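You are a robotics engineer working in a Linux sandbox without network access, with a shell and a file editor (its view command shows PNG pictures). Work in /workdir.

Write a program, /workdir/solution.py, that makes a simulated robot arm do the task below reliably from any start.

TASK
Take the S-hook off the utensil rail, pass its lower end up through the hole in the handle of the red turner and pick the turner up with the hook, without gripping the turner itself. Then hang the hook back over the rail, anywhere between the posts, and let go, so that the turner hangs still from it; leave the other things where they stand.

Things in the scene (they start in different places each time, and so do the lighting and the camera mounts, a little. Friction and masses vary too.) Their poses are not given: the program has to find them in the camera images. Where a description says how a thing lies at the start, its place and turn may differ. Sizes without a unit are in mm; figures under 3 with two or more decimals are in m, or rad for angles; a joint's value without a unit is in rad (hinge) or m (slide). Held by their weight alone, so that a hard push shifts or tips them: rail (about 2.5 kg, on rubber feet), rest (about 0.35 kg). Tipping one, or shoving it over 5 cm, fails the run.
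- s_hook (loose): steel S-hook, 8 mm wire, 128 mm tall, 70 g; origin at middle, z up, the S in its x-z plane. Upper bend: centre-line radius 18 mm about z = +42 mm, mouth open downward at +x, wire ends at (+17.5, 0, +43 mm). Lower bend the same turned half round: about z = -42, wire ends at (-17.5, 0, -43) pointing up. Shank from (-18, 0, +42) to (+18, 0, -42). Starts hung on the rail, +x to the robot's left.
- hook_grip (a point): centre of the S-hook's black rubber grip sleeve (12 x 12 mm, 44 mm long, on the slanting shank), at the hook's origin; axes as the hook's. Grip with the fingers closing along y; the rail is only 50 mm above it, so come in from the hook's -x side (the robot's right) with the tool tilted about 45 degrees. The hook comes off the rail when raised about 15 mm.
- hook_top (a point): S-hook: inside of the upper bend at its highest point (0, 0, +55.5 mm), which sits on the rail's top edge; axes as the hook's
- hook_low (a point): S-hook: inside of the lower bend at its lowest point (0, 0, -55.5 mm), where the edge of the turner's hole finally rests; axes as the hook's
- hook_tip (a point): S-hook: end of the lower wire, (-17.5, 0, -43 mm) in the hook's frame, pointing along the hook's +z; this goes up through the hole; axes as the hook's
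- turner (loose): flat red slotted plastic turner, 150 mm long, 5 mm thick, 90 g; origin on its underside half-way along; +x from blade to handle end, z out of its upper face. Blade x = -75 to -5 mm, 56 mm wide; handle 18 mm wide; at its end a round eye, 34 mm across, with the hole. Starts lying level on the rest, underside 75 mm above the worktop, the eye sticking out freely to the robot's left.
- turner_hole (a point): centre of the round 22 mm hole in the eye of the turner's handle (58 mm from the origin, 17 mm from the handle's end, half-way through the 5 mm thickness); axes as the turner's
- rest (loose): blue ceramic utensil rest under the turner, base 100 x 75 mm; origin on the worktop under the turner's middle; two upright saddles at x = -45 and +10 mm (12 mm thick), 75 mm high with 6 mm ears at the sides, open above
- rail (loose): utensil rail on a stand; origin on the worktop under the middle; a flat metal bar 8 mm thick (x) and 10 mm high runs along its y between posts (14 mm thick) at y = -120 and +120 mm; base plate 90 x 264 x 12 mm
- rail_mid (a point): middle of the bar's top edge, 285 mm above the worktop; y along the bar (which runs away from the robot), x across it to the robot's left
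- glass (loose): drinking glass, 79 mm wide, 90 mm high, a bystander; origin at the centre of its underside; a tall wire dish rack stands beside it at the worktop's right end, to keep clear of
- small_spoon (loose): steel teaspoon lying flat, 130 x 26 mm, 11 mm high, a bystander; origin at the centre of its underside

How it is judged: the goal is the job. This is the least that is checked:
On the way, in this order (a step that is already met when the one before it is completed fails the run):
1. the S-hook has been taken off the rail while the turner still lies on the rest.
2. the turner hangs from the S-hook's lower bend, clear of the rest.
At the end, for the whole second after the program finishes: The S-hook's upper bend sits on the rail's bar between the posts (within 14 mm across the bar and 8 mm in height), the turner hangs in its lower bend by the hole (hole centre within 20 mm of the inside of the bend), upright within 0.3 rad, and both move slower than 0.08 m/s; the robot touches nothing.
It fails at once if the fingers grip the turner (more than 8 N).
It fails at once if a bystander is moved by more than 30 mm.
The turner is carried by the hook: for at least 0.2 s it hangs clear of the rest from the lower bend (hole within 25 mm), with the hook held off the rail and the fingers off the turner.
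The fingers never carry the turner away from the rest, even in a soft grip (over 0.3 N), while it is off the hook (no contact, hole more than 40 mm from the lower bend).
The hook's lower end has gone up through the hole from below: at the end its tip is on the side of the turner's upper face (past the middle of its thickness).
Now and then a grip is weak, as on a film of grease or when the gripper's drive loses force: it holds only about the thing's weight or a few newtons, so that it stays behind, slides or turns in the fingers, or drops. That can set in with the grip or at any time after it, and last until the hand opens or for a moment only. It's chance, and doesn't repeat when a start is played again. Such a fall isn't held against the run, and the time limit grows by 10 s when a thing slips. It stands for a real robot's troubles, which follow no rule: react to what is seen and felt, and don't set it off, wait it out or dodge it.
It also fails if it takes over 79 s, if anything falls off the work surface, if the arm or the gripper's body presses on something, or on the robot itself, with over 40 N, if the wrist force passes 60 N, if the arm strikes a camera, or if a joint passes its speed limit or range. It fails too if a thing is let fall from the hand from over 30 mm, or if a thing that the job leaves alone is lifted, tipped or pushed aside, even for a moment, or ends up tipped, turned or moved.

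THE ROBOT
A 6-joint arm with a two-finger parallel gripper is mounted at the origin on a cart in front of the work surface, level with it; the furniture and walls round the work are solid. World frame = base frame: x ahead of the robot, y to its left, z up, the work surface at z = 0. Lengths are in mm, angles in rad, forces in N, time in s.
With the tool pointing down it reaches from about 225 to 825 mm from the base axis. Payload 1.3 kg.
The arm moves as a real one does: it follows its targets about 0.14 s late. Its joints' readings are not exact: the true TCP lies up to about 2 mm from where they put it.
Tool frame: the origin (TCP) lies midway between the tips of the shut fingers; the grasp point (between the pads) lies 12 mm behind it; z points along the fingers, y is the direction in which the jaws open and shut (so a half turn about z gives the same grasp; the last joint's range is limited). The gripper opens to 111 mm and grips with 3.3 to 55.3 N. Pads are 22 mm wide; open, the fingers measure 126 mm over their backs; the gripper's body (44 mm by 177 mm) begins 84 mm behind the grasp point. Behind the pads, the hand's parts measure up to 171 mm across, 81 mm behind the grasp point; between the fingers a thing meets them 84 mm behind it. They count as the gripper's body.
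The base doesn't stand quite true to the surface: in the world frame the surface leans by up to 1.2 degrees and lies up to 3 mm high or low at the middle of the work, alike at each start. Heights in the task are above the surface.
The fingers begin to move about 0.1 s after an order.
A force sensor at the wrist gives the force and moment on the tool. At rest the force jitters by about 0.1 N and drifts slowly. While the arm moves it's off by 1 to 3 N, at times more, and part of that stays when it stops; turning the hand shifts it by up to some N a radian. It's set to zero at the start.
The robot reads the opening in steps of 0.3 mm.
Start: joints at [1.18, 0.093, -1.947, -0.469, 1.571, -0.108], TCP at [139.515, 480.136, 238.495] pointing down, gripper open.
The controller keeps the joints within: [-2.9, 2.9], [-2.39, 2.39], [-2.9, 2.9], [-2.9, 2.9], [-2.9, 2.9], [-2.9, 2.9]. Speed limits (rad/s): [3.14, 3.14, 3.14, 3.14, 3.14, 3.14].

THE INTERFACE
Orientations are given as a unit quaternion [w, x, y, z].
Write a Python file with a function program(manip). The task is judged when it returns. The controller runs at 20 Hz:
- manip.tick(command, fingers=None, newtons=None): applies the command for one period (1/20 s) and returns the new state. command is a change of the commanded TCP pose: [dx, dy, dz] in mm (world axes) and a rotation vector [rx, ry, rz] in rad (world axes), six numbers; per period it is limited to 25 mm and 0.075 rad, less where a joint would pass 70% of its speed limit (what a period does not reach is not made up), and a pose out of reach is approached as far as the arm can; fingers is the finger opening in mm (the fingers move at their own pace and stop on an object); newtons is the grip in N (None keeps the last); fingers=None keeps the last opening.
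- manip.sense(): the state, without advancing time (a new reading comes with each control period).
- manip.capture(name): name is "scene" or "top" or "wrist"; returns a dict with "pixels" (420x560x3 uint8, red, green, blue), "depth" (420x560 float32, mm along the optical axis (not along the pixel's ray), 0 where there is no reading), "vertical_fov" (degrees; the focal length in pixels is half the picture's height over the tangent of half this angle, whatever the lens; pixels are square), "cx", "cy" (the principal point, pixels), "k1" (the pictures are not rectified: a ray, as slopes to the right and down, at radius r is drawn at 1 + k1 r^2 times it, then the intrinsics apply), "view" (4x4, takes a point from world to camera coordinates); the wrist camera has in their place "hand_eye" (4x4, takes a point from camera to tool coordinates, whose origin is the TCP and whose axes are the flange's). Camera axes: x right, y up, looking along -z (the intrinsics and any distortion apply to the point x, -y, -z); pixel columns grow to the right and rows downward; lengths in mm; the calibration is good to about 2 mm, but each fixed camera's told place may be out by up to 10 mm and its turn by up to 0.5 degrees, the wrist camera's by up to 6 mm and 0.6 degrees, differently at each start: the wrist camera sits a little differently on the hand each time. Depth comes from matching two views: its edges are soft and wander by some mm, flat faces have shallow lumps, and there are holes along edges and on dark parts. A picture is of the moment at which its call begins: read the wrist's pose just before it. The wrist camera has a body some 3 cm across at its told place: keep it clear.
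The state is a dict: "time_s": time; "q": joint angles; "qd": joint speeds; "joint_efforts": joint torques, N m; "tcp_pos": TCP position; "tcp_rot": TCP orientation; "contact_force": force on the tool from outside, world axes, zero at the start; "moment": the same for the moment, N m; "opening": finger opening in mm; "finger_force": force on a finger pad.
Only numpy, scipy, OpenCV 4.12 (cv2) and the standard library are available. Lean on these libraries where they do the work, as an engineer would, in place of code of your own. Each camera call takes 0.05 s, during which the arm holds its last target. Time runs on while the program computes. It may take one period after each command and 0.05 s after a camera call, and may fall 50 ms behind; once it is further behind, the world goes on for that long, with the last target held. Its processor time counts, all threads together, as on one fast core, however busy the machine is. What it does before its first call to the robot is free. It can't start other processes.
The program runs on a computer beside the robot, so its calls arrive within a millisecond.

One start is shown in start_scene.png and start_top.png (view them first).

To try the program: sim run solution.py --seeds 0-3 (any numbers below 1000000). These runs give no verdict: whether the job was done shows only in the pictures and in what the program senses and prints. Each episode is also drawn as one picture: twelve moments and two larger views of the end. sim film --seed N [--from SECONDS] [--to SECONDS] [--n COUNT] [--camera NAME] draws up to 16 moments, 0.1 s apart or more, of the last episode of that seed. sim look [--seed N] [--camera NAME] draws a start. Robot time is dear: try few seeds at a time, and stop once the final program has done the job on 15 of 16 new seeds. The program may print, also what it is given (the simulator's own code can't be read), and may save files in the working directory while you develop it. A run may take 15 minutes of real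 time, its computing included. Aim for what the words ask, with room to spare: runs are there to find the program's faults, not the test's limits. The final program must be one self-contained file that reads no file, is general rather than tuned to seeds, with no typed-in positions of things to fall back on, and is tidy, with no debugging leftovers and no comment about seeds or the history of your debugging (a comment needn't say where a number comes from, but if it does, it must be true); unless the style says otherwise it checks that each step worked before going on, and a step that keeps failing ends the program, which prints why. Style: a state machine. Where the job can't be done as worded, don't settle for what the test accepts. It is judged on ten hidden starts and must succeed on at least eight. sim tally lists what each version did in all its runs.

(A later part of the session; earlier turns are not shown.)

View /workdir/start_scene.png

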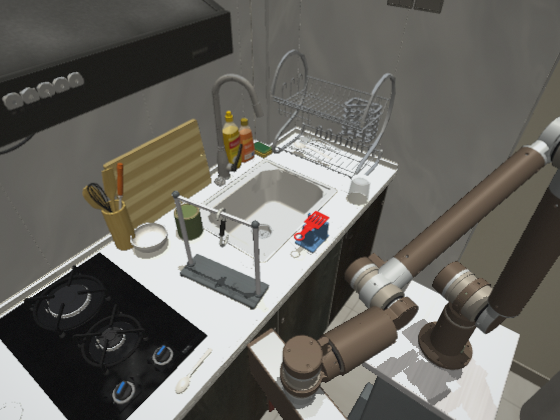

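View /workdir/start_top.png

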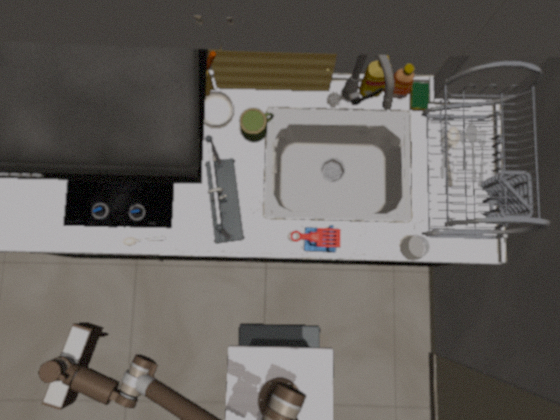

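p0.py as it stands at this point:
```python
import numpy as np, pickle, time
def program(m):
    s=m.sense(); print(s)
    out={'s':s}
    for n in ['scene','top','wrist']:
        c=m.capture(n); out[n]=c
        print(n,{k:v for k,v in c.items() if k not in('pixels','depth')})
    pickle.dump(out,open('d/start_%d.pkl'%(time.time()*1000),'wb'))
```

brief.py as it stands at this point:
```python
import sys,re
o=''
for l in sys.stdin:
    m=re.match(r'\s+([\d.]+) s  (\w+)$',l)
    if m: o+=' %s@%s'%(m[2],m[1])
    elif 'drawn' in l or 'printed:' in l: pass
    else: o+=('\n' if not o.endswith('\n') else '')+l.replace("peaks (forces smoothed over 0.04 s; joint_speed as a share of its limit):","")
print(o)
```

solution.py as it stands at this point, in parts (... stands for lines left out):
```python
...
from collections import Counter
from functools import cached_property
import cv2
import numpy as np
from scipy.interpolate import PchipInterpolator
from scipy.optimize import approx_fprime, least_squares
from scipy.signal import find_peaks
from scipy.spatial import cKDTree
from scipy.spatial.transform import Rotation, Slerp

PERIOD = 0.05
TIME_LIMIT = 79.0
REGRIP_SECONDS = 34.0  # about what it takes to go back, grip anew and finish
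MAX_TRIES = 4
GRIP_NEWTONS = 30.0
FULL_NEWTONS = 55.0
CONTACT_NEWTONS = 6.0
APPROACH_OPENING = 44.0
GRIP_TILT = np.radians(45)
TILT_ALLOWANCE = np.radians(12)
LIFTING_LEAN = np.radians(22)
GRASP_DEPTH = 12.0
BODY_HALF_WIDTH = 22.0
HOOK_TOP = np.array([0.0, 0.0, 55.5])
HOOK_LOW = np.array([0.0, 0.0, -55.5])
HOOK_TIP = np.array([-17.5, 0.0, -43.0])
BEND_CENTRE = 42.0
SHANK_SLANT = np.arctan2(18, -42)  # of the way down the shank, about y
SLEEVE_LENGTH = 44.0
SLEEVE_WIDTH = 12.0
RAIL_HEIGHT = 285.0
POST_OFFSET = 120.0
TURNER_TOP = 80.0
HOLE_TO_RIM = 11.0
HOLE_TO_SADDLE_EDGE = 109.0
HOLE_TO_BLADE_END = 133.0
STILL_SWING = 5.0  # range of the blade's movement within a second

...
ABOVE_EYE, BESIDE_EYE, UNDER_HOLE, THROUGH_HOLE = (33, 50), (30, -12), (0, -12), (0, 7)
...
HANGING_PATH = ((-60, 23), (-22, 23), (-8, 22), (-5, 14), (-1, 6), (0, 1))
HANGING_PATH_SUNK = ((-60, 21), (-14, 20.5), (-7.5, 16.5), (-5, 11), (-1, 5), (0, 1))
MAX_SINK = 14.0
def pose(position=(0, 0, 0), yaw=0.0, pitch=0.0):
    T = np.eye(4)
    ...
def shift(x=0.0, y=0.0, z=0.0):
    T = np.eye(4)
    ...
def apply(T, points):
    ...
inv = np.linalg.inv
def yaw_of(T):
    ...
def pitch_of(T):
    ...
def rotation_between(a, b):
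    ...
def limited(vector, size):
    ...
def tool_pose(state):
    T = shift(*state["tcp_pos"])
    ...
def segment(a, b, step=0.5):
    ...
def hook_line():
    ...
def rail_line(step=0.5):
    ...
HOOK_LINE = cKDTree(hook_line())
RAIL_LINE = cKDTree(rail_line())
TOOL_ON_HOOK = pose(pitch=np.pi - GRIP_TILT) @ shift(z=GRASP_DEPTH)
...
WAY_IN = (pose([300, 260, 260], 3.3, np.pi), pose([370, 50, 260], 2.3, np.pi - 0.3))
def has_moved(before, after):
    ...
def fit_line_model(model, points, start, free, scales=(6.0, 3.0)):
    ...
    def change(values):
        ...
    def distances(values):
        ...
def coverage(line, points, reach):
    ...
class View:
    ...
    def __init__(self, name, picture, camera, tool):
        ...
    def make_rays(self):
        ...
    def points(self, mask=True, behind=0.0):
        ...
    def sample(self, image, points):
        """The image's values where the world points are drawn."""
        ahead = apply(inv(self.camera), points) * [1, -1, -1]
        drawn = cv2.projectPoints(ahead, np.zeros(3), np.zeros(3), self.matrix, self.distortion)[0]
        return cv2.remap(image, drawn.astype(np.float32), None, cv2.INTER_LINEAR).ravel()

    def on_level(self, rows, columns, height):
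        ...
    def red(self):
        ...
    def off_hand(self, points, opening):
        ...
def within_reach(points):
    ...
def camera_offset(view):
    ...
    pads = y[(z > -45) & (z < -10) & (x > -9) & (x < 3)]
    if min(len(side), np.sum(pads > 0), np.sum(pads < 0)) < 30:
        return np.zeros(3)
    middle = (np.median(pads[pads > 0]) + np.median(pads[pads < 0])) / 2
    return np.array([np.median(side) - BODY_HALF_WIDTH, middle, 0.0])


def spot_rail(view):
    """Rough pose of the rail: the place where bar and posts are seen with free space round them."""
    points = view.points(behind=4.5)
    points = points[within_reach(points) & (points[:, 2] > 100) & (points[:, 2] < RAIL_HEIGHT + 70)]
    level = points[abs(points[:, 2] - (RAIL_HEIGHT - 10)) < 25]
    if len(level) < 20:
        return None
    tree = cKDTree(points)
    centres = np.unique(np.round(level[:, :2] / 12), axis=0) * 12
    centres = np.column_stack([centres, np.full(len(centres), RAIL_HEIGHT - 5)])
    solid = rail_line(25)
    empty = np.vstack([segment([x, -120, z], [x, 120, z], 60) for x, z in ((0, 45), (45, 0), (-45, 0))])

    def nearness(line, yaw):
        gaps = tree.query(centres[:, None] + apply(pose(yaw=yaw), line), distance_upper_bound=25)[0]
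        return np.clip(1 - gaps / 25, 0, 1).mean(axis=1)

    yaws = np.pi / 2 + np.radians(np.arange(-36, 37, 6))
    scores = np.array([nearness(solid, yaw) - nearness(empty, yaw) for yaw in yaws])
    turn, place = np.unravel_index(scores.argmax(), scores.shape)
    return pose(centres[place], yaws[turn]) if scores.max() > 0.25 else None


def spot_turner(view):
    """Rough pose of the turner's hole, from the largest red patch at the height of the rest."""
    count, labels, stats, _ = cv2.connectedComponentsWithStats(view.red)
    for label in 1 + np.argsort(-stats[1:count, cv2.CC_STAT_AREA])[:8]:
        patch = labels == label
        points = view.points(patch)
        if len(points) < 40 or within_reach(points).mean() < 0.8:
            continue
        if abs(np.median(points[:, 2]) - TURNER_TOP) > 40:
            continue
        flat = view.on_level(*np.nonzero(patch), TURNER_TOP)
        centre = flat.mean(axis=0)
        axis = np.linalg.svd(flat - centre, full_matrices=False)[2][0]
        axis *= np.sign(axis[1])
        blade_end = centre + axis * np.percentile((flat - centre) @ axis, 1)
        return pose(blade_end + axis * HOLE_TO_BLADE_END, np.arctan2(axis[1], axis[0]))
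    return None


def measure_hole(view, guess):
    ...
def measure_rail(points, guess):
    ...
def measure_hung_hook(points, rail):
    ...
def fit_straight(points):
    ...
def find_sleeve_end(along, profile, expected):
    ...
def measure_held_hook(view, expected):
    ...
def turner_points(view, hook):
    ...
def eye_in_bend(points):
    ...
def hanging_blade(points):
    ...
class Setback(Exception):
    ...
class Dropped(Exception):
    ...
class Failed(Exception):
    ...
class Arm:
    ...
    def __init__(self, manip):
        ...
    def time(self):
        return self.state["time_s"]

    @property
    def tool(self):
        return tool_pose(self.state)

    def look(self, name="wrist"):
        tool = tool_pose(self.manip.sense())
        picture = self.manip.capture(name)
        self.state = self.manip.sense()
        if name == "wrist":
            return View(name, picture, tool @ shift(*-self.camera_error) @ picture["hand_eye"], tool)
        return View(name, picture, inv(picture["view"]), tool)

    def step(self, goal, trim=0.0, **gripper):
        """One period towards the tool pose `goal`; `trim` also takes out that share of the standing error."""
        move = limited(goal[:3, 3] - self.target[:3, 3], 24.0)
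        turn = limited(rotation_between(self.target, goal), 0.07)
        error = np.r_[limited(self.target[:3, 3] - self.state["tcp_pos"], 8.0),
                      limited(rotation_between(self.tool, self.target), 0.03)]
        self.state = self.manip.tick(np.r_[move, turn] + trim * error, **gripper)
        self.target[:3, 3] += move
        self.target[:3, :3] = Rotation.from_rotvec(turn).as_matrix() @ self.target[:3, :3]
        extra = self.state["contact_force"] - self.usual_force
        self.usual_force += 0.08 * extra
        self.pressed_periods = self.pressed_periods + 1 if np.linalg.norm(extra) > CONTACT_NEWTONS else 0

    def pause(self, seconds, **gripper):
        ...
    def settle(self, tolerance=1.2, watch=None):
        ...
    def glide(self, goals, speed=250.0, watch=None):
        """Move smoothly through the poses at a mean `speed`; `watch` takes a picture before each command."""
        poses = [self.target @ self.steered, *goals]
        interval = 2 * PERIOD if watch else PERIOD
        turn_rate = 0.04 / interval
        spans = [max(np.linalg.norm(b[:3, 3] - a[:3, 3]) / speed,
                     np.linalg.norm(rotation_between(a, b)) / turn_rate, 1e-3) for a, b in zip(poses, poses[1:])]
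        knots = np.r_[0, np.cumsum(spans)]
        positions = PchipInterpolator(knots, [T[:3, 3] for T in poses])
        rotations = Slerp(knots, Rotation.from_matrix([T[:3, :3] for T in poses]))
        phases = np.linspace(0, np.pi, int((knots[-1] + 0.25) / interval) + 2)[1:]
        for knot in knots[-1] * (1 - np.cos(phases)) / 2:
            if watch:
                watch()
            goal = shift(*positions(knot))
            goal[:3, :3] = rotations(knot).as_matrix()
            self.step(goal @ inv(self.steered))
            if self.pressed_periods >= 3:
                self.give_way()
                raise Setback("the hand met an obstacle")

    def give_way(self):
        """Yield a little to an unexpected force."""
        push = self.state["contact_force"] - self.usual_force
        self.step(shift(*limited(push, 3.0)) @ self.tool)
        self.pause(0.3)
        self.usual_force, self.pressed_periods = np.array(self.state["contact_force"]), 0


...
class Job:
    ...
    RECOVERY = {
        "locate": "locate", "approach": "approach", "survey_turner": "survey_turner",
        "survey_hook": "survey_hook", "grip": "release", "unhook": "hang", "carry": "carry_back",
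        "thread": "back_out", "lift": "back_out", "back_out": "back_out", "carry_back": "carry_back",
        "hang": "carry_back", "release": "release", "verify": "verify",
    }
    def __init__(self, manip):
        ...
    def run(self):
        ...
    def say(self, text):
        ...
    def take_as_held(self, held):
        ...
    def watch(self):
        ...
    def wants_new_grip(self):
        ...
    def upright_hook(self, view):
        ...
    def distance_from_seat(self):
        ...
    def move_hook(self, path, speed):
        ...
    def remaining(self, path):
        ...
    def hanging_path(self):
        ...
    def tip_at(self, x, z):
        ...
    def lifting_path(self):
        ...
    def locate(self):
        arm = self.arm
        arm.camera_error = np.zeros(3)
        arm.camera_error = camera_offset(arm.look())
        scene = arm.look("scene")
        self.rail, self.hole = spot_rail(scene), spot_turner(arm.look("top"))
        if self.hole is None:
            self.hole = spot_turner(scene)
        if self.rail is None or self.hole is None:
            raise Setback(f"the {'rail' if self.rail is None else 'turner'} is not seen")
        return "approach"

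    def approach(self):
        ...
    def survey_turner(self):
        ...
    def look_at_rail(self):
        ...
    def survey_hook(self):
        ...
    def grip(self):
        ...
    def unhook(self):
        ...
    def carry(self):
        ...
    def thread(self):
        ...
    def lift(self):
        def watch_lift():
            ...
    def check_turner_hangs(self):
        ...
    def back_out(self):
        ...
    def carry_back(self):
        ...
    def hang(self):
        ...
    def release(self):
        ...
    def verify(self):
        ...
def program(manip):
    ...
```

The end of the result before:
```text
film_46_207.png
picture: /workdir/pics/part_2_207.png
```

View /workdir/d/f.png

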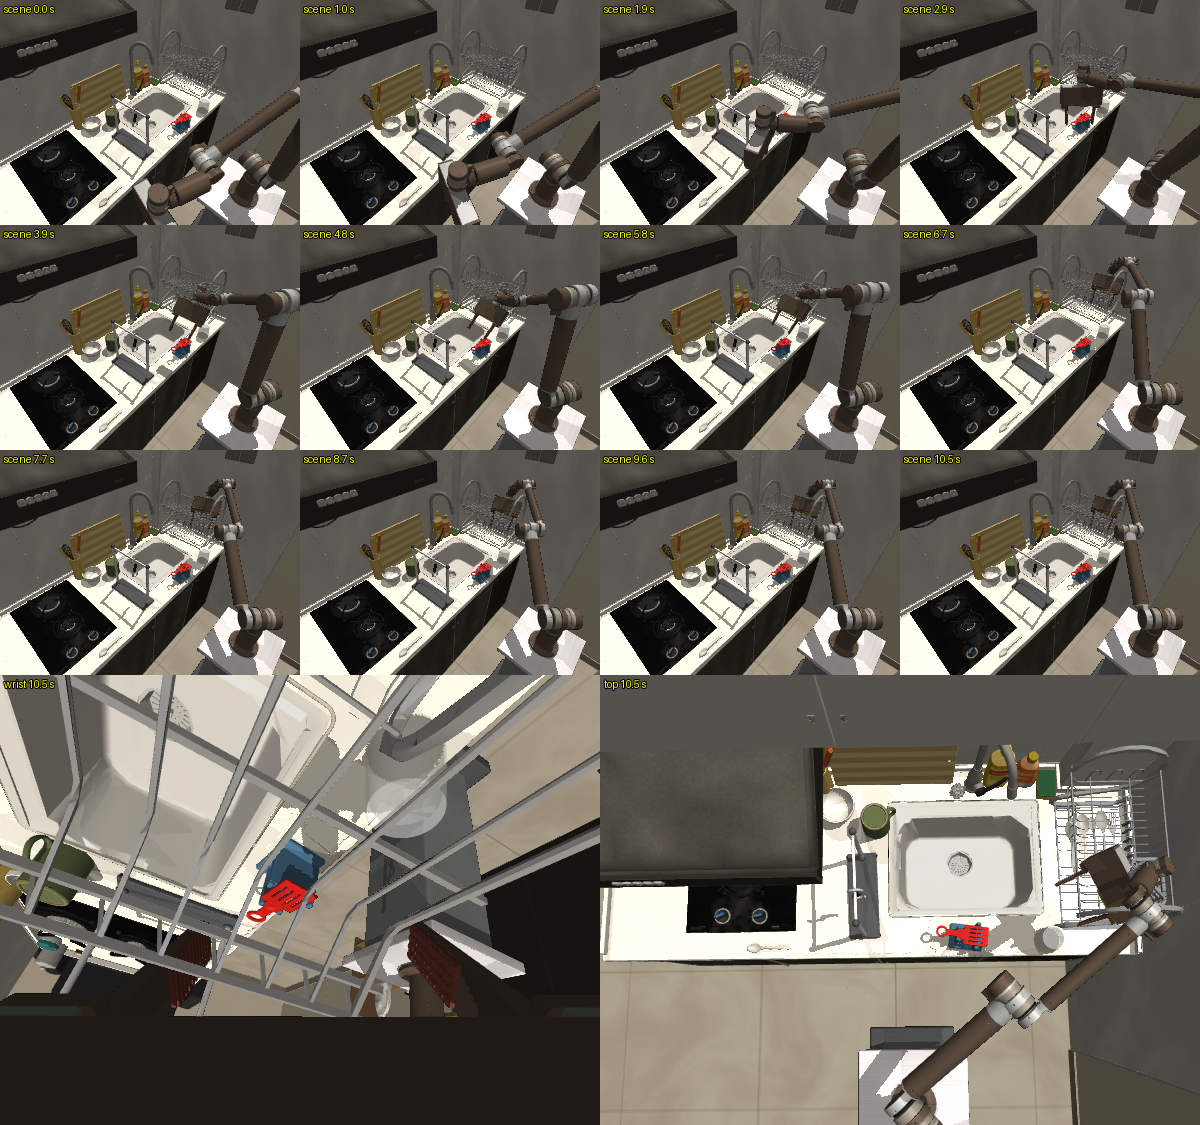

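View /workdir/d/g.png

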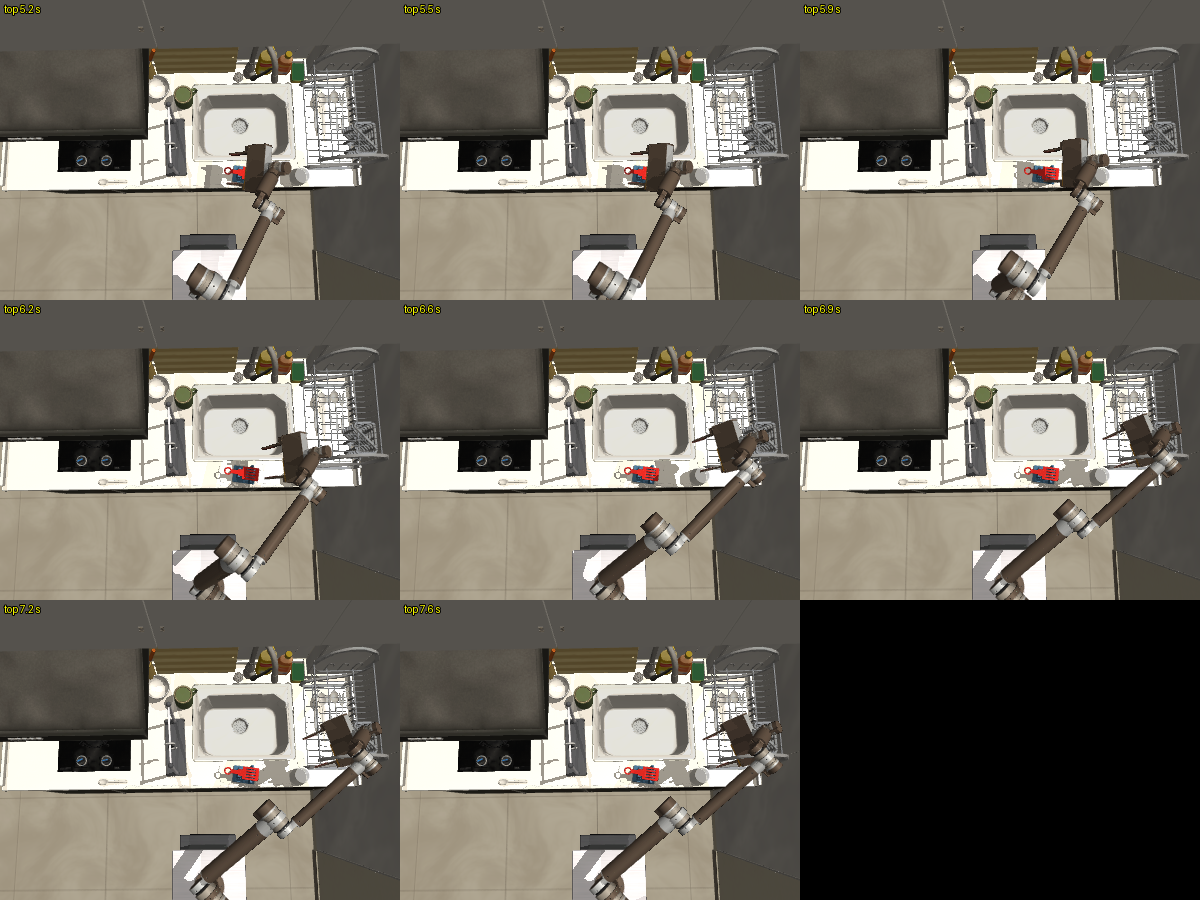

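```bash
cd /workdir; cat > p0.py <<'E'
import pickle, time
def program(m):
    out={'s':m.sense()}
    for n in ['scene','top','wrist']: out[n]=m.capture(n)
    f='d/start_%d.pkl'%(out['scene']['view'][0,3]*1000); print(f)
    pickle.dump(out,open(f,'wb'))
E
sim run p0.py --seeds 200-211 | grep -E "^seed|start_" | paste - - | cut -c1-70; cat > t9.py <<'E'
import pickle,glob,time
from solution import *
np.set_printoptions(suppress=True,precision=2,linewidth=160)
for f in sorted(glob.glob('d/start*')):
    o=pickle.load(open(f,'rb')); T=tool_pose(o['s']); view=View('scene',o['scene'],inv(o['scene']['view']),T)
    points = view.points(behind=4.5)
    points = points[within_reach(points) & (points[:, 2] > 100) & (points[:, 2] < RAIL_HEIGHT + 70)]
    level = points[abs(points[:, 2] - (RAIL_HEIGHT - 10)) < 25]
    tree = cKDTree(points)
    centres = np.unique(np.round(level[:, :2] / 12), axis=0) * 12
    centres = np.column_stack([centres, np.full(len(centres), RAIL_HEIGHT - 5)])
    solid = rail_line(25)
    empty = np.vstack([segment([x, -120, z], [x, 120, z], 60) for x, z in ((0, 45), (45, 0), (-45, 0))])
    def nearness(line, yaw):
        gaps = tree.query(centres[:, None] + apply(pose(yaw=yaw), line), distance_upper_bound=25)[0]
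        return np.clip(1 - gaps / 25, 0, 1).mean(axis=1)
    yaws = np.pi / 2 + np.radians(np.arange(-36, 37, 6))
    S=np.array([nearness(solid, yaw) - nearness(empty, yaw) for yaw in yaws])
    L=centres[:,1]>0; i,j=np.unravel_index((S*L).argmax(),S.shape)
    h=spot_turner(View('top',o['top'],inv(o['top']['view']),T))
    print(f,round(S[:,L].max(),2),round(S[:,~L].max(),2),centres[j],round(yaws[i],2),(abs(level[:,1]-200)<150).sum(),h[:3,3])
E
python3 t9.py
```

```text
seed 200: ran (1.45 s)	    d/start_444027.pkl
seed 201: ran (1.45 s)	    d/start_439672.pkl
seed 202: ran (1.45 s)	    d/start_437681.pkl
seed 203: ran (1.45 s)	    d/start_429481.pkl
seed 204: ran (1.45 s)	    d/start_445312.pkl
seed 205: ran (1.45 s)	    d/start_447652.pkl
seed 206: ran (1.45 s)	    d/start_416362.pkl
seed 207: ran (1.45 s)	    d/start_432839.pkl
seed 208: ran (1.45 s)	    d/start_443565.pkl
seed 209: ran (1.45 s)	    d/start_429195.pkl
seed 210: ran (1.45 s)	    d/start_418692.pkl
seed 211: ran (1.45 s)	    d/start_420870.pkl
d/start_1799215827227.pkl 0.55 0.29 [624. 168. 280.] 1.36 65 [480.65  24.4   80.  ]
d/start_1799215827255.pkl 0.65 0.29 [624. 240. 280.] 1.78 167 [467.67 -52.9   80.  ]
d/start_1799215827386.pkl 0.67 0.34 [648. 240. 280.] 1.68 176 [478.46 -99.38  80.  ]
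d/start_1799215827389.pkl 0.71 0.29 [648. 216. 280.] 1.36 157 [490.9  -47.41  80.  ]
d/start_416362.pkl 0.65 0.3 [612. 264. 280.] 1.47 112 [ 477.5  -187.21   80.  ]
d/start_418692.pkl 0.47 0.29 [564. 156. 280.] 1.68 90 [472.39 -65.82  80.  ]
d/start_420870.pkl 0.56 0.35 [612. 168. 280.] 1.68 77 [472.52   8.98  80.  ]
d/start_429195.pkl 0.66 0.31 [648. 204. 280.] 1.36 117 [464.16 -84.65  80.  ]
d/start_429481.pkl 0.74 0.3 [636. 216. 280.] 1.47 178 [471.97   6.25  80.  ]
d/start_432839.pkl 0.49 0.36 [600. 120. 280.] 1.57 90 [479.17 -94.95  80.  ]
d/start_437681.pkl 0.38 0.35 [564. 240. 280.] 1.68 106 [489.7  -29.52  80.  ]
d/start_439672.pkl 0.44 0.33 [660. 168. 280.] 1.57 151 [467.1    7.25  80.  ]
d/start_443565.pkl 0.7 0.32 [588. 180. 280.] 1.57 165 [475.09   7.84  80.  ]
d/start_444027.pkl 0.7 0.34 [624. 216. 280.] 1.47 185 [463.38  54.7   80.  ]
d/start_445312.pkl 0.4 0.27 [624. 180. 280.] 1.36 55 [ 487.88 -105.35   80.  ]
d/start_447652.pkl 0.64 0.32 [648. 252. 280.] 1.47 146 [ 487.19 -105.31   80.  ]
```

```bash
cd /workdir; python3 - <<'E'
s=open('solution.py').read()
def rep(a,b):
    global s
    assert s.count(a)==1,a
    s=s.replace(a,b)
a=s.index('def spot_rail'); b=s.index('def spot_turner')
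s=s[:a]+'''def spot_rail(views, turner):
    """Rough pose of the rail from one fixed camera's pictures, searched for on the turner's left.

    The rail is where bar and posts are seen with free space round them and a dark plate below.
    """
    points = np.vstack([view.points(behind=4.5) for view in views])
    points = points[within_reach(points) & (points[:, 1] > turner[1, 3]) & (points[:, 2] > 100)]
    level = points[abs(points[:, 2] - (RAIL_HEIGHT - 10)) < 25]
    if len(level) < 20:
        return None
    tree = cKDTree(points)
    brightness = cv2.blur(views[0].pixels.max(axis=2), (3, 3)).astype(np.float32)
    cells = np.unique(np.round(level[:, :2] / 12), axis=0)
    cells = np.unique(np.vstack([cells + step for step in ((0, 0), (1, 0), (-1, 0), (0, 1), (0, -1))]), axis=0)
    centres = np.column_stack([cells * 12, np.full(len(cells), RAIL_HEIGHT - 5)])

    def lengthwise(*places):
        return np.vstack([segment([x, -reach, z], [x, reach, z], 55) for x, reach, z in places])

    plate_top = PLATE_HEIGHT - RAIL_HEIGHT
    free = lengthwise((0, 120, 45), (45, 120, 0), (-45, 120, 0))
    plate = lengthwise((-28, 115, plate_top), (28, 115, plate_top))
    beside = np.vstack([lengthwise((-68, 115, plate_top), (68, 115, plate_top)),
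                        [[x, y, plate_top] for x in (-25, 25) for y in (-155, 155)]])

    def score(yaw):
        def placed(samples):
            return centres[:, None] + apply(pose(yaw=yaw), samples)

        def nearness(samples):
            gaps = tree.query(placed(samples), distance_upper_bound=25)[0]
            return np.clip(1 - gaps / 25, 0, 1).mean(axis=1)

        def shade(samples):
            return views[0].sample(brightness, placed(samples)).mean(axis=1) + 1

        return nearness(rail_line(25)) - nearness(free) + np.clip(1 - shade(plate) / shade(beside), 0, 1)

    yaws = np.pi / 2 + np.radians(np.arange(-30, 31, 6))
    scores = np.array([score(yaw) for yaw in yaws])
    turn, place = np.unravel_index(scores.argmax(), scores.shape)
    return pose(centres[place], yaws[turn]) if scores.max() > 0.6 else None


'''+s[b:]
rep('''        ahead = apply(inv(self.camera), points) * [1, -1, -1]
        drawn = cv2.projectPoints(ahead, np.zeros(3), np.zeros(3), self.matrix, self.distortion)[0]
        return cv2.remap(image, drawn.astype(np.float32), None, cv2.INTER_LINEAR).ravel()
''','''        ahead = apply(inv(self.camera), points).reshape(-1, 3) * [1, -1, -1]
        drawn = cv2.projectPoints(ahead, np.zeros(3), np.zeros(3), self.matrix, self.distortion)[0]
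        drawn = drawn.reshape(len(points), -1, 2).astype(np.float32)
        return cv2.remap(image, drawn, None, cv2.INTER_LINEAR).reshape(points.shape[:-1])
''')
rep("POST_OFFSET = 120.0","PLATE_HEIGHT = 12.0\nPOST_OFFSET = 120.0")
rep('''        scene = arm.look("scene")
        self.rail, self.hole = spot_rail(scene), spot_turner(arm.look("top"))
        if self.hole is None:
            self.hole = spot_turner(scene)
        if self.rail is None or self.hole is None:
            raise Setback(f"the {'rail' if self.rail is None else 'turner'} is not seen")
''','''        scenes = [arm.look("scene") for _ in range(3)]
        self.hole = spot_turner(arm.look("top"))
        if self.hole is None:
            self.hole = spot_turner(scenes[0])
        if self.hole is None:
            raise Setback("the turner is not seen")
        self.rail = spot_rail(scenes, self.hole)
        if self.rail is None:
            raise Setback("the rail is not seen")
''')
open('solution.py','w').write(s)
E
cat > t9.py <<'E'
import pickle,glob,time
src=open('solution.py').read().replace("    return pose(centres[place], yaws[turn]) if","    print(round(scores.max(),2),round(scores[:,np.linalg.norm(centres-centres[place],axis=1)>170].max(initial=0),2),end=' ')\n    return pose(centres[place], yaws[turn]) if")
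exec(src)
np.set_printoptions(suppress=True,precision=2,linewidth=160)
ims=[]
for f in sorted(glob.glob('d/start*')):
    o=pickle.load(open(f,'rb')); T=tool_pose(o['s']); view=View('scene',o['scene'],inv(o['scene']['view']),T)
    h=spot_turner(View('top',o['top'],inv(o['top']['view']),T))
    r0=spot_rail([view],shift(y=-900)); t=time.time(); r=spot_rail([view],h); print(r[:3,3],round(yaw_of(r),2),np.allclose(r,r0),round(time.time()-t,2))
    im=view.pixels[...,::-1].copy()
    P=np.vstack([apply(r,rail_line(10)),apply(h,[[0,0,0],[-133,0,0]])]); q=cv2.projectPoints(apply(inv(view.camera),P)*[1,-1,-1],np.zeros(3),np.zeros(3),view.matrix,view.distortion)[0]
    im=cv2.resize(im,None,fx=2,fy=2)
    for a in q[:,0]: cv2.circle(im,(int(2*a[0]),int(2*a[1])),1,(0,255,0),-1)
    ims.append(im[320:660,280:720])
cv2.imwrite('d/a.png',np.vstack([np.hstack(ims[i:i+4]) for i in range(0,16,4)]))
E
python3 t9.py
```

View /workdir/d/a.png

```text
1.14 0.33 1.14 0.0 [624. 180. 280.] 1.36 True 0.04
1.22 0.33 1.22 0.0 [612. 240. 280.] 1.78 True 0.05
1.3 0.35 1.3 0.0 [636. 240. 280.] 1.57 True 0.04
1.24 0.31 1.24 0.0 [648. 216. 280.] 1.36 True 0.04
1.21 0.31 1.21 0.23 [612. 264. 280.] 1.47 True 0.04
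1.1 0.34 1.1 0.0 [564. 168. 280.] 1.68 True 0.04
1.1 0.35 1.1 0.0 [624. 168. 280.] 1.68 True 0.04
1.26 0.31 1.26 0.0 [648. 204. 280.] 1.36 True 0.04
1.33 0.26 1.33 0.0 [636. 216. 280.] 1.47 True 0.04
1.18 0.47 1.18 0.47 [612. 120. 280.] 1.57 True 0.04
1.19 0.35 1.19 0.0 [576. 240. 280.] 1.68 True 0.04
1.15 0.3 1.15 0.0 [636. 168. 280.] 1.57 True 0.04
1.25 0.32 1.25 0.0 [588. 180. 280.] 1.57 True 0.04
1.28 0.32 1.28 0.0 [624. 216. 280.] 1.36 True 0.04
1.17 0.3 1.17 0.0 [636. 180. 280.] 1.47 True 0.03
1.23 0.33 1.23 0.0 [660. 252. 280.] 1.47 True 0.04
```

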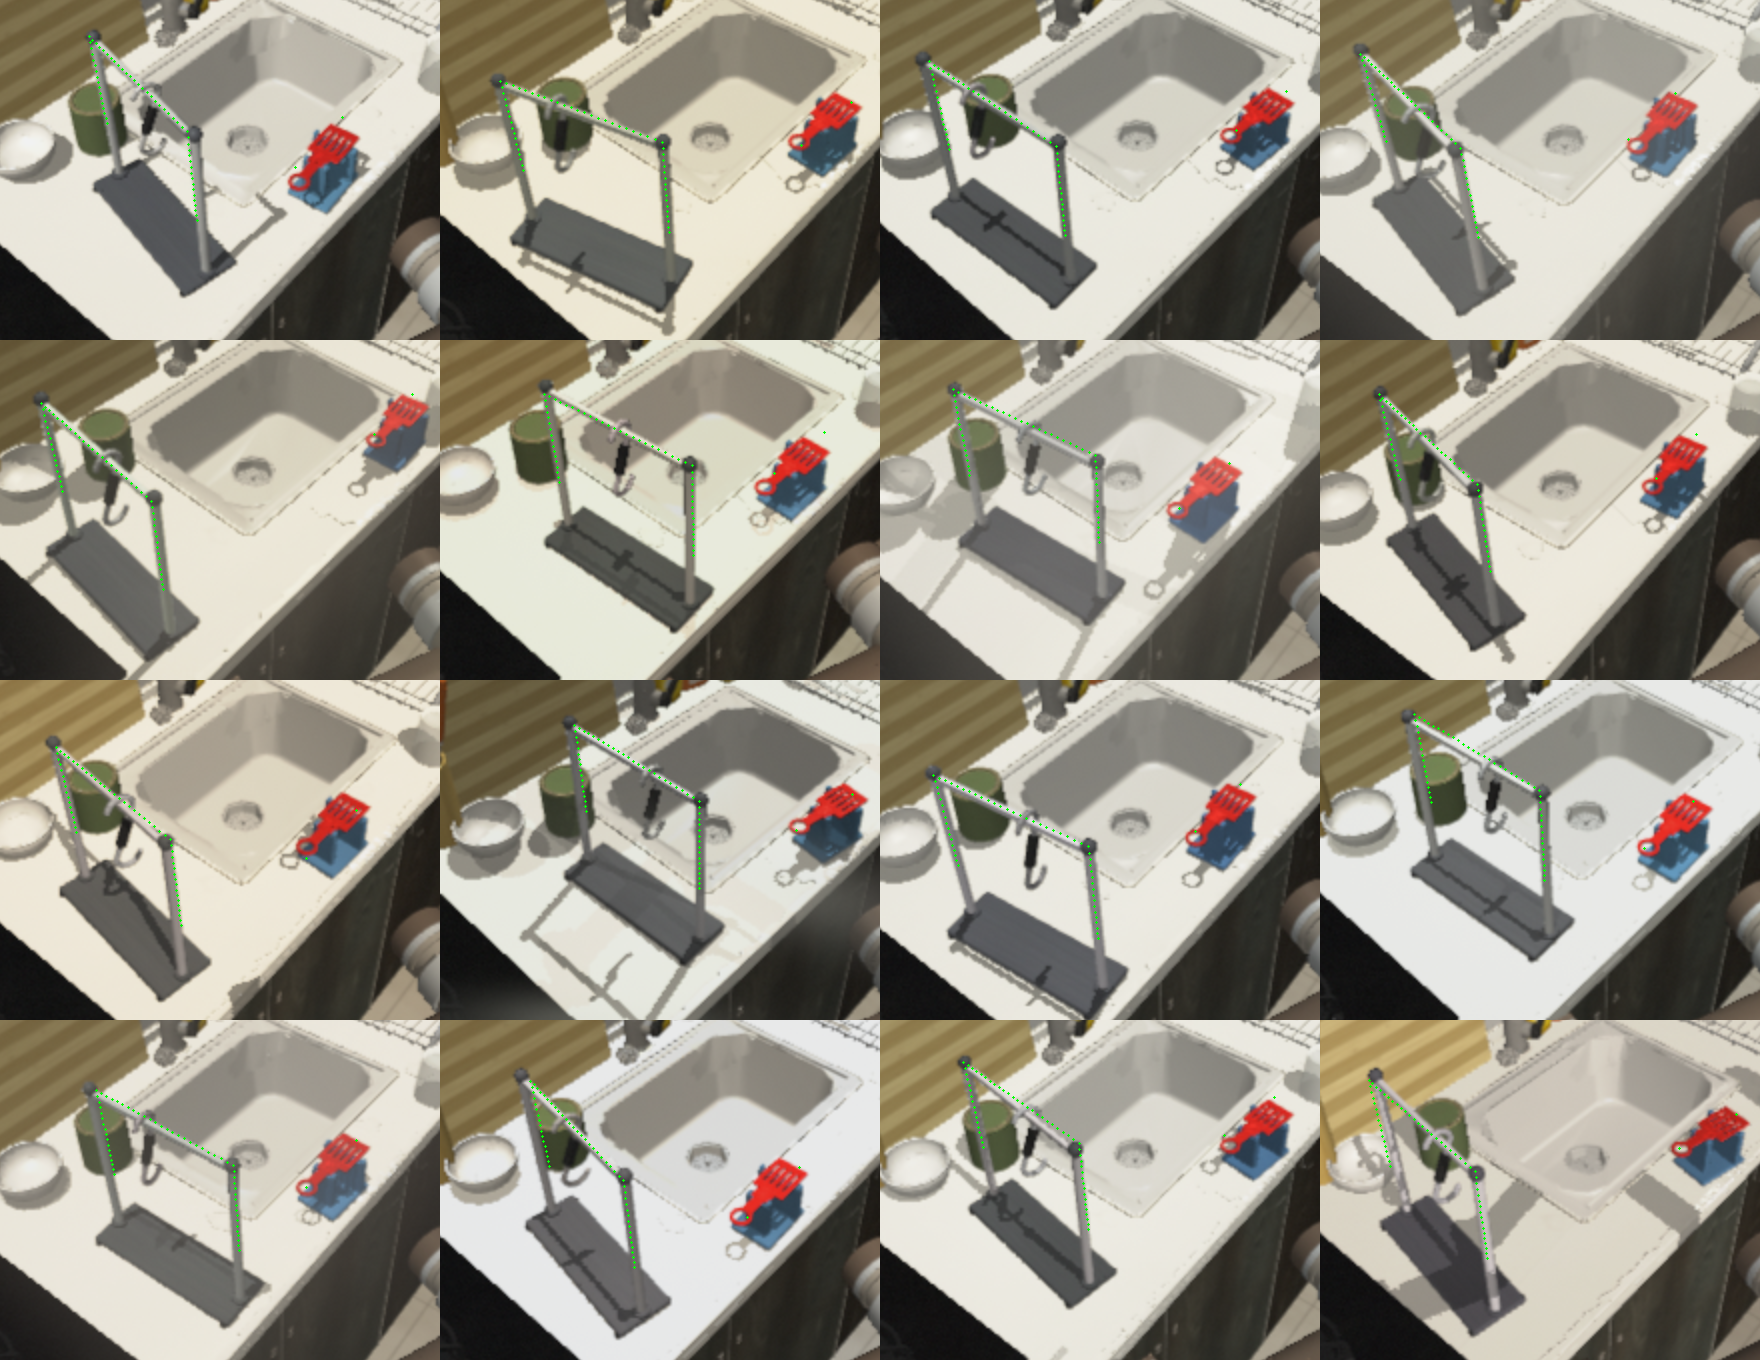

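```bash
cd /workdir; python3 - <<'E'
s=open('solution.py').read()
def rep(a,b):
    global s
    assert s.count(a)==1,a
    s=s.replace(a,b)
rep("scores.max() > 0.6","scores.max() > 0.75")
rep("CONTACT_NEWTONS = 6.0","CONTACT_NEWTONS = 6.0  # stops a move when it lasts\nKNOCK_NEWTONS = 14.0  # stops a move at once")
rep("if self.pressed_periods >= 3:","if self.pressed_periods >= 3 or np.linalg.norm(self.extra_force) > KNOCK_NEWTONS:")
rep('''        extra = self.state["contact_force"] - self.usual_force
        self.usual_force += 0.08 * extra
        self.pressed_periods = self.pressed_periods + 1 if np.linalg.norm(extra) > CONTACT_NEWTONS else 0
''','''        pressed = np.linalg.norm(self.extra_force) > CONTACT_NEWTONS
        self.pressed_periods = self.pressed_periods + 1 if pressed else 0
        self.usual_force += 0.08 * self.extra_force
''')
rep('''    def look(self''','''    @property
    def extra_force(self):
        """The wrist force less its slowly changing offset."""
        return self.state["contact_force"] - self.usual_force

    def look(self''')
rep('''        push = self.state["contact_force"] - self.usual_force
        self.step(shift(*limited(push, 3.0)) @ self.tool)''','''        self.step(shift(*limited(self.extra_force, 3.0)) @ self.tool)''')
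open('solution.py','w').write(s)
E
sim run solution.py --seeds 204 | python3 brief.py;  sim run solution.py --seeds 207 | python3 brief.py
```

```text

seed 204: ran (33.7 s, 0.25 s of it while the program computed)
   {'wrist_N': 2.02, 'joint_speed': 0.27}
 locate@0.0 approach@0.2 survey_turner@4.6 survey_hook@5.4 grip@7.0 unhook@9.6 carry@11.4 thread@14.2 lift@16.4 carry_back@20.9 hang@24.5 release@26.8 verify@28.3
     32.4 s  the turner hangs still from the hook on the rail
1 run


seed 207: ran (29.88 s, 0.18 s of it while the program computed)
   {'wrist_N': 2.01, 'joint_speed': 0.28}
 locate@0.0 approach@0.2 survey_turner@4.6 survey_hook@5.4 grip@6.8 unhook@9.4 carry@11.3 thread@13.7 lift@15.9 carry_back@20.3 hang@23.5 release@25.8 verify@27.3
     28.6 s  the turner hangs still from the hook on the rail
1 run
```

```bash
cd /workdir; md5sum solution.py; sim run solution.py --seeds 300-307 | tee f3.txt | python3 brief.py
```

```text
4956fd3b449a416f1fe8b9203a82cf5e  solution.py

seed 300: ran (29.45 s, 0.25 s of it while the program computed)
   {'wrist_N': 1.82, 'joint_speed': 0.3}
 locate@0.0 approach@0.2 survey_turner@4.3 survey_hook@5.1 grip@6.6 unhook@9.1 carry@10.9 thread@13.3 lift@15.5 carry_back@19.9 hang@23.0 release@25.3 verify@26.8
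     28.1 s  the turner hangs still from the hook on the rail
seed 301: ran (31.42 s, 0.28 s of it while the program computed)
   {'wrist_N': 2.55, 'joint_speed': 0.28}
 locate@0.0 approach@0.2 survey_turner@4.5 survey_hook@5.3 grip@7.1 unhook@9.6 carry@11.4 thread@14.4 lift@16.7 carry_back@21.1 hang@25.0 release@27.3 verify@28.8
     30.1 s  the turner hangs still from the hook on the rail
seed 302: ran (36.47 s, 0.27 s of it while the program computed)
   {'wrist_N': 1.91, 'joint_speed': 0.27}
 locate@0.0 approach@0.2 survey_turner@4.4 survey_hook@5.2 grip@7.2 unhook@9.8 carry@11.6 thread@15.0 lift@17.2 carry_back@21.7 hang@26.0 release@28.3 verify@29.8
     35.2 s  the turner hangs still from the hook on the rail
seed 303: ran (34.56 s, 0.26 s of it while the program computed)
   {'wrist_N': 1.72, 'joint_speed': 0.32}
 locate@0.0 approach@0.2 survey_turner@4.3 survey_hook@5.1 grip@6.8 unhook@9.2 carry@11.1 thread@14.1 lift@16.3 carry_back@20.8 hang@24.5 release@26.8 verify@28.3
     33.3 s  the turner hangs still from the hook on the rail
seed 304: ran (34.03 s, 0.23 s of it while the program computed)
   {'wrist_N': 2.41, 'joint_speed': 0.3}
 locate@0.0 approach@0.2 survey_turner@4.3 survey_hook@5.1 grip@6.5 unhook@9.0 carry@10.9 thread@13.6 lift@15.8 carry_back@20.2 hang@23.4 release@25.7 verify@27.2
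     32.7 s  the turner hangs still from the hook on the rail
seed 305: ran (31.59 s, 0.24 s of it while the program computed)
   {'wrist_N': 1.87, 'joint_speed': 0.29}
 locate@0.0 approach@0.2 survey_turner@4.4 survey_hook@5.2 grip@6.8 unhook@9.3 carry@11.1 thread@13.9 lift@16.1 carry_back@20.6 hang@24.2 release@26.5 verify@28.0
     30.3 s  the turner hangs still from the hook on the rail
seed 306: ran (30.5 s, 0.2 s of it while the program computed)
   {'wrist_N': 2.34, 'joint_speed': 0.4}
 locate@0.0 approach@0.2 survey_turner@4.7 survey_hook@5.7 grip@6.9 unhook@9.7 carry@11.5 thread@14.0 lift@16.2 carry_back@20.6 hang@23.5 release@25.8 verify@27.3
     29.2 s  the turner hangs still from the hook on the rail
seed 307: ran (32.41 s, 0.26 s of it while the program computed)
   {'wrist_N': 1.98, 'joint_speed': 0.26}
 locate@0.0 approach@0.2 survey_turner@4.3 survey_hook@5.1 grip@6.9 unhook@9.6 carry@11.4 thread@14.9 lift@17.1 carry_back@21.6 hang@25.9 release@28.2 verify@29.8
     31.1 s  the turner hangs still from the hook on the rail
8 run
```

```bash
cd /workdir; sim run solution.py --seeds 308-315 | tee f4.txt | python3 brief.py; sim tally | tail -4; python3 - <<'E'
import cv2,glob,numpy as np
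ims=[]
for s in range(300,316):
    im=cv2.imread(glob.glob('pics/film_*_%d.png'%s)[0])[675:,:600].copy(); cv2.putText(im,str(s),(500,30),0,.9,(0,255,255),2); ims.append(cv2.resize(im,(500,375)))
cv2.imwrite('d/a.png',np.vstack([np.hstack(ims[i:i+4]) for i in range(0,16,4)]))
E
```

View /workdir/d/a.png

```text

seed 308: ran (33.94 s, 0.24 s of it while the program computed)
   {'wrist_N': 2.38, 'joint_speed': 0.28}
 locate@0.0 approach@0.2 survey_turner@4.4 survey_hook@5.2 grip@7.4 unhook@9.8 carry@11.7 thread@15.5 lift@17.7 carry_back@22.1 hang@27.0 release@29.3 verify@30.8
     32.6 s  the turner hangs still from the hook on the rail
seed 309: ran (31.29 s, 0.29 s of it while the program computed)
   {'wrist_N': 2.8, 'joint_speed': 0.33}
 locate@0.0 approach@0.2 survey_turner@4.3 survey_hook@5.1 grip@6.6 unhook@9.1 carry@10.9 thread@13.6 lift@15.8 carry_back@20.3 hang@23.3 release@25.6 verify@27.1
     30.0 s  the turner hangs still from the hook on the rail
seed 310: ran (30.27 s, 0.28 s of it while the program computed)
   {'wrist_N': 2.18, 'joint_speed': 0.27}
 locate@0.0 approach@0.2 survey_turner@4.4 survey_hook@5.2 grip@6.7 unhook@9.2 carry@11.0 thread@13.7 lift@15.9 carry_back@20.4 hang@23.8 release@26.1 verify@27.6
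     29.0 s  the turner hangs still from the hook on the rail
seed 311: ran (30.96 s, 0.26 s of it while the program computed)
   {'wrist_N': 2.51, 'joint_speed': 0.29}
 locate@0.0 approach@0.2 survey_turner@4.5 survey_hook@5.3 grip@6.8 unhook@9.5 carry@11.4 thread@14.5 lift@16.7 carry_back@21.1 hang@24.5 release@26.8 verify@28.3
     29.7 s  the turner hangs still from the hook on the rail
seed 312: ran (37.88 s, 0.18 s of it while the program computed)
   {'wrist_N': 1.83, 'joint_speed': 0.32}
 locate@0.0 approach@0.2 survey_turner@4.5 survey_hook@5.3 grip@7.1 unhook@9.5 carry@11.4 thread@14.3 lift@16.5 carry_back@20.9 hang@24.8 release@27.1 verify@28.6
     36.6 s  the turner hangs still from the hook on the rail
seed 313: ran (32.47 s, 0.27 s of it while the program computed)
   {'wrist_N': 1.83, 'joint_speed': 0.26}
 locate@0.0 approach@0.2 survey_turner@4.5 survey_hook@5.3 grip@7.2 unhook@9.7 carry@11.5 thread@14.9 lift@17.1 carry_back@21.6 hang@26.0 release@28.3 verify@29.8
     31.2 s  the turner hangs still from the hook on the rail
seed 314: ran (30.95 s, 0.25 s of it while the program computed)
   {'wrist_N': 2.44, 'joint_speed': 0.28}
 locate@0.0 approach@0.2 survey_turner@4.4 survey_hook@5.2 grip@6.9 unhook@9.3 carry@11.2 thread@14.1 lift@16.3 carry_back@20.8 hang@24.5 release@26.8 verify@28.3
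     29.6 s  the turner hangs still from the hook on the rail
seed 315: ran (29.82 s, 0.28 s of it while the program computed)
   {'wrist_N': 3.13, 'joint_speed': 0.34}
 locate@0.0 approach@0.2 survey_turner@4.5 survey_hook@5.4 grip@6.7 unhook@9.5 carry@11.3 thread@13.8 lift@16.0 carry_back@20.5 hang@23.3 release@25.6 verify@27.1
     28.5 s  the turner hangs still from the hook on the rail
8 run

version 13, r100.py: 1 runs, on seeds 100; peak wrist force 6 N, highest fall 1 mm, largest shift of a thing to be left alone 0 mm
version 14, solution.py: 9 runs, on seeds 100,200-207; peak wrist force 54 N, highest fall 0 mm, largest shift of a thing to be left alone 0 mm
version 15, p0.py: 12 runs, on seeds 200-211; peak wrist force 0 N, highest fall 0 mm, largest shift of a thing to be left alone 0 mm
version 16, solution.py as it stands: 18 runs, on seeds 204,207,300-315; peak wrist force 3 N, highest fall 1 mm, largest shift of a thing to be left alone 0 mm
```

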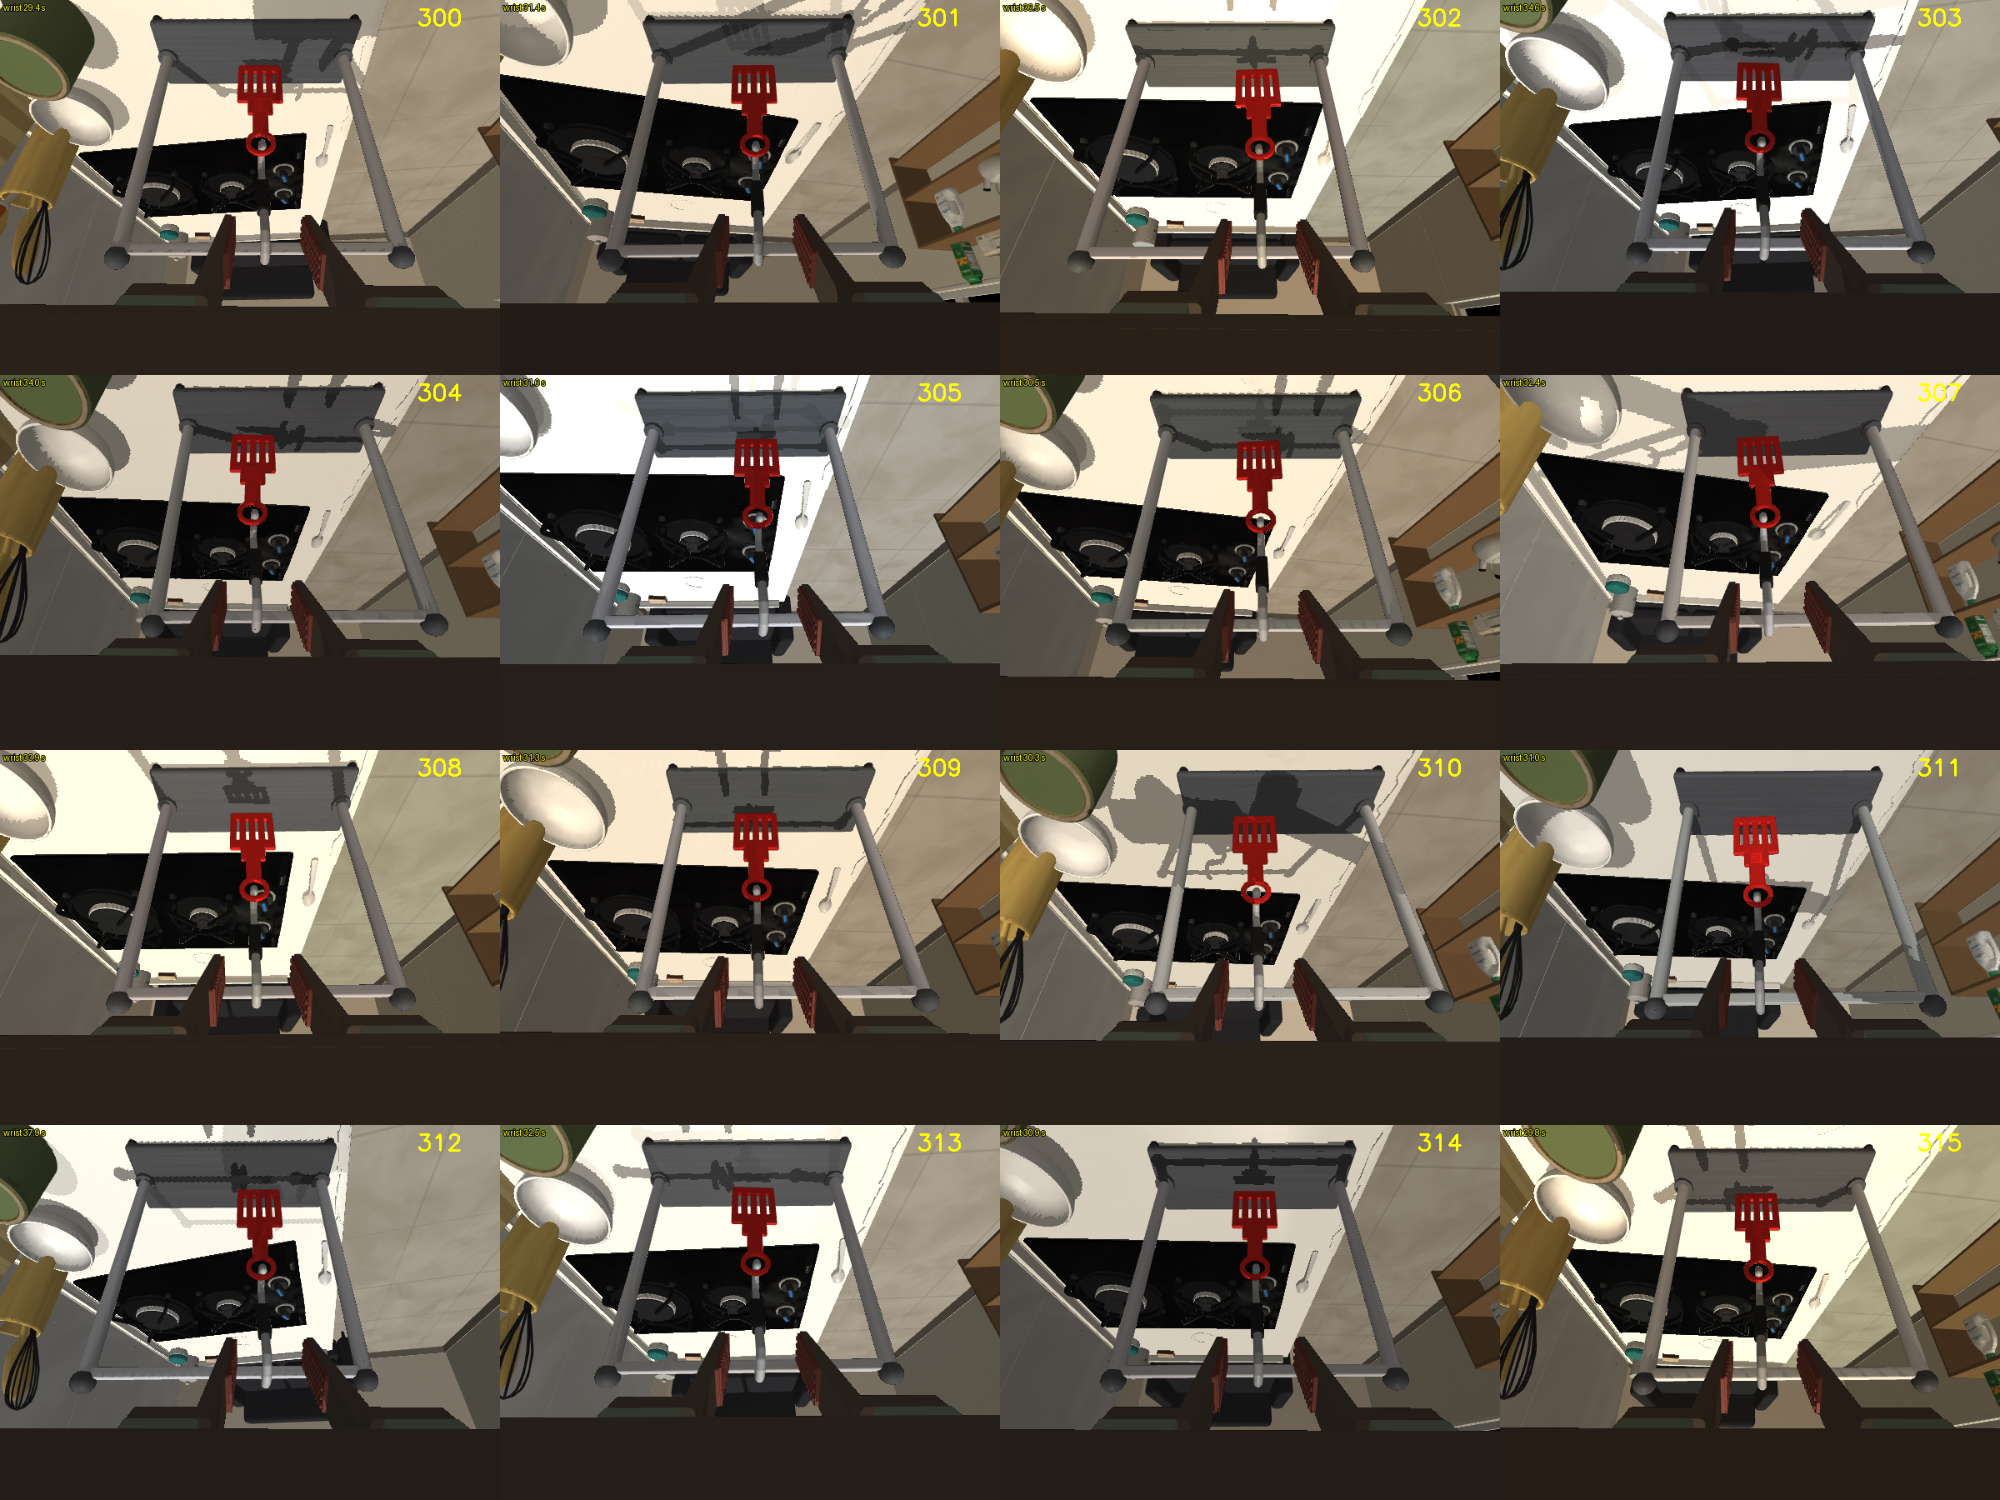

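```bash
cd /workdir; mkdir -p dev; mv $(ls *.py *.txt | grep -v '^solution.py$') d dev/; rm -rf __pycache__; md5sum solution.py; grep -niE "seed|debug|open\(|pickle|todo" solution.py; grep -n "#" solution.py | grep -v -- "----"; for n in $(grep -oE "^[A-Z_]+ =" solution.py | cut -d' ' -f1); do [ $(grep -c "\b$n\b" solution.py) -lt 2 ] && echo unused $n; done; wc -l solution.py; ls
```

```text
4956fd3b449a416f1fe8b9203a82cf5e  solution.py
19:REGRIP_SECONDS = 34.0  # about what it takes to go back, grip anew and finish
23:CONTACT_NEWTONS = 6.0  # stops a move when it lasts
24:KNOCK_NEWTONS = 14.0  # stops a move at once
36:SHANK_SLANT = np.arctan2(18, -42)  # of the way down the shank, about y
46:STILL_SWING = 5.0  # range of the blade's movement within a second
48:# Places (x, z) of the hook's tip in the frame of the turner's hole.
50:# Places (x, z) of the hook's top about its seat on the bar. The second path keeps closer to the
51:# wire's end, for a hook that has sunk in the fingers (by at most MAX_SINK, across them).
111:    # The sleeve's face stands proud of the wire on the side from which it is seen.
126:# Tool poses on the way from the start to the worktop, in front of its edge.
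351:    # The bar fixes all but the place along it, and is seen more exactly than the thin wire.
456:        self.steered = np.eye(4)  # the frame that paths are given for, in the tool frame
553:        self.rail = self.hole = self.hook = None  # world poses, as last measured
554:        self.seat = None  # where the hook's top lay on the bar
555:        self.held = None  # the hook in the tool frame
556:        self.slipped = False  # the present grip has shown itself weak
557:        self.loaded = False  # the turner has left the rest
594:        for _ in range(2):  # a movement counts only if a second look shows it too
754:        # Had the tip met the rim instead of the hole, the eye would have risen with it.
807:            self.move_hook([beside @ shift(-55, 0, 52), beside], 125)  # with the blade above the rest
856 solution.py
dev
pics
solution.py
start_scene.png
start_top.png
```

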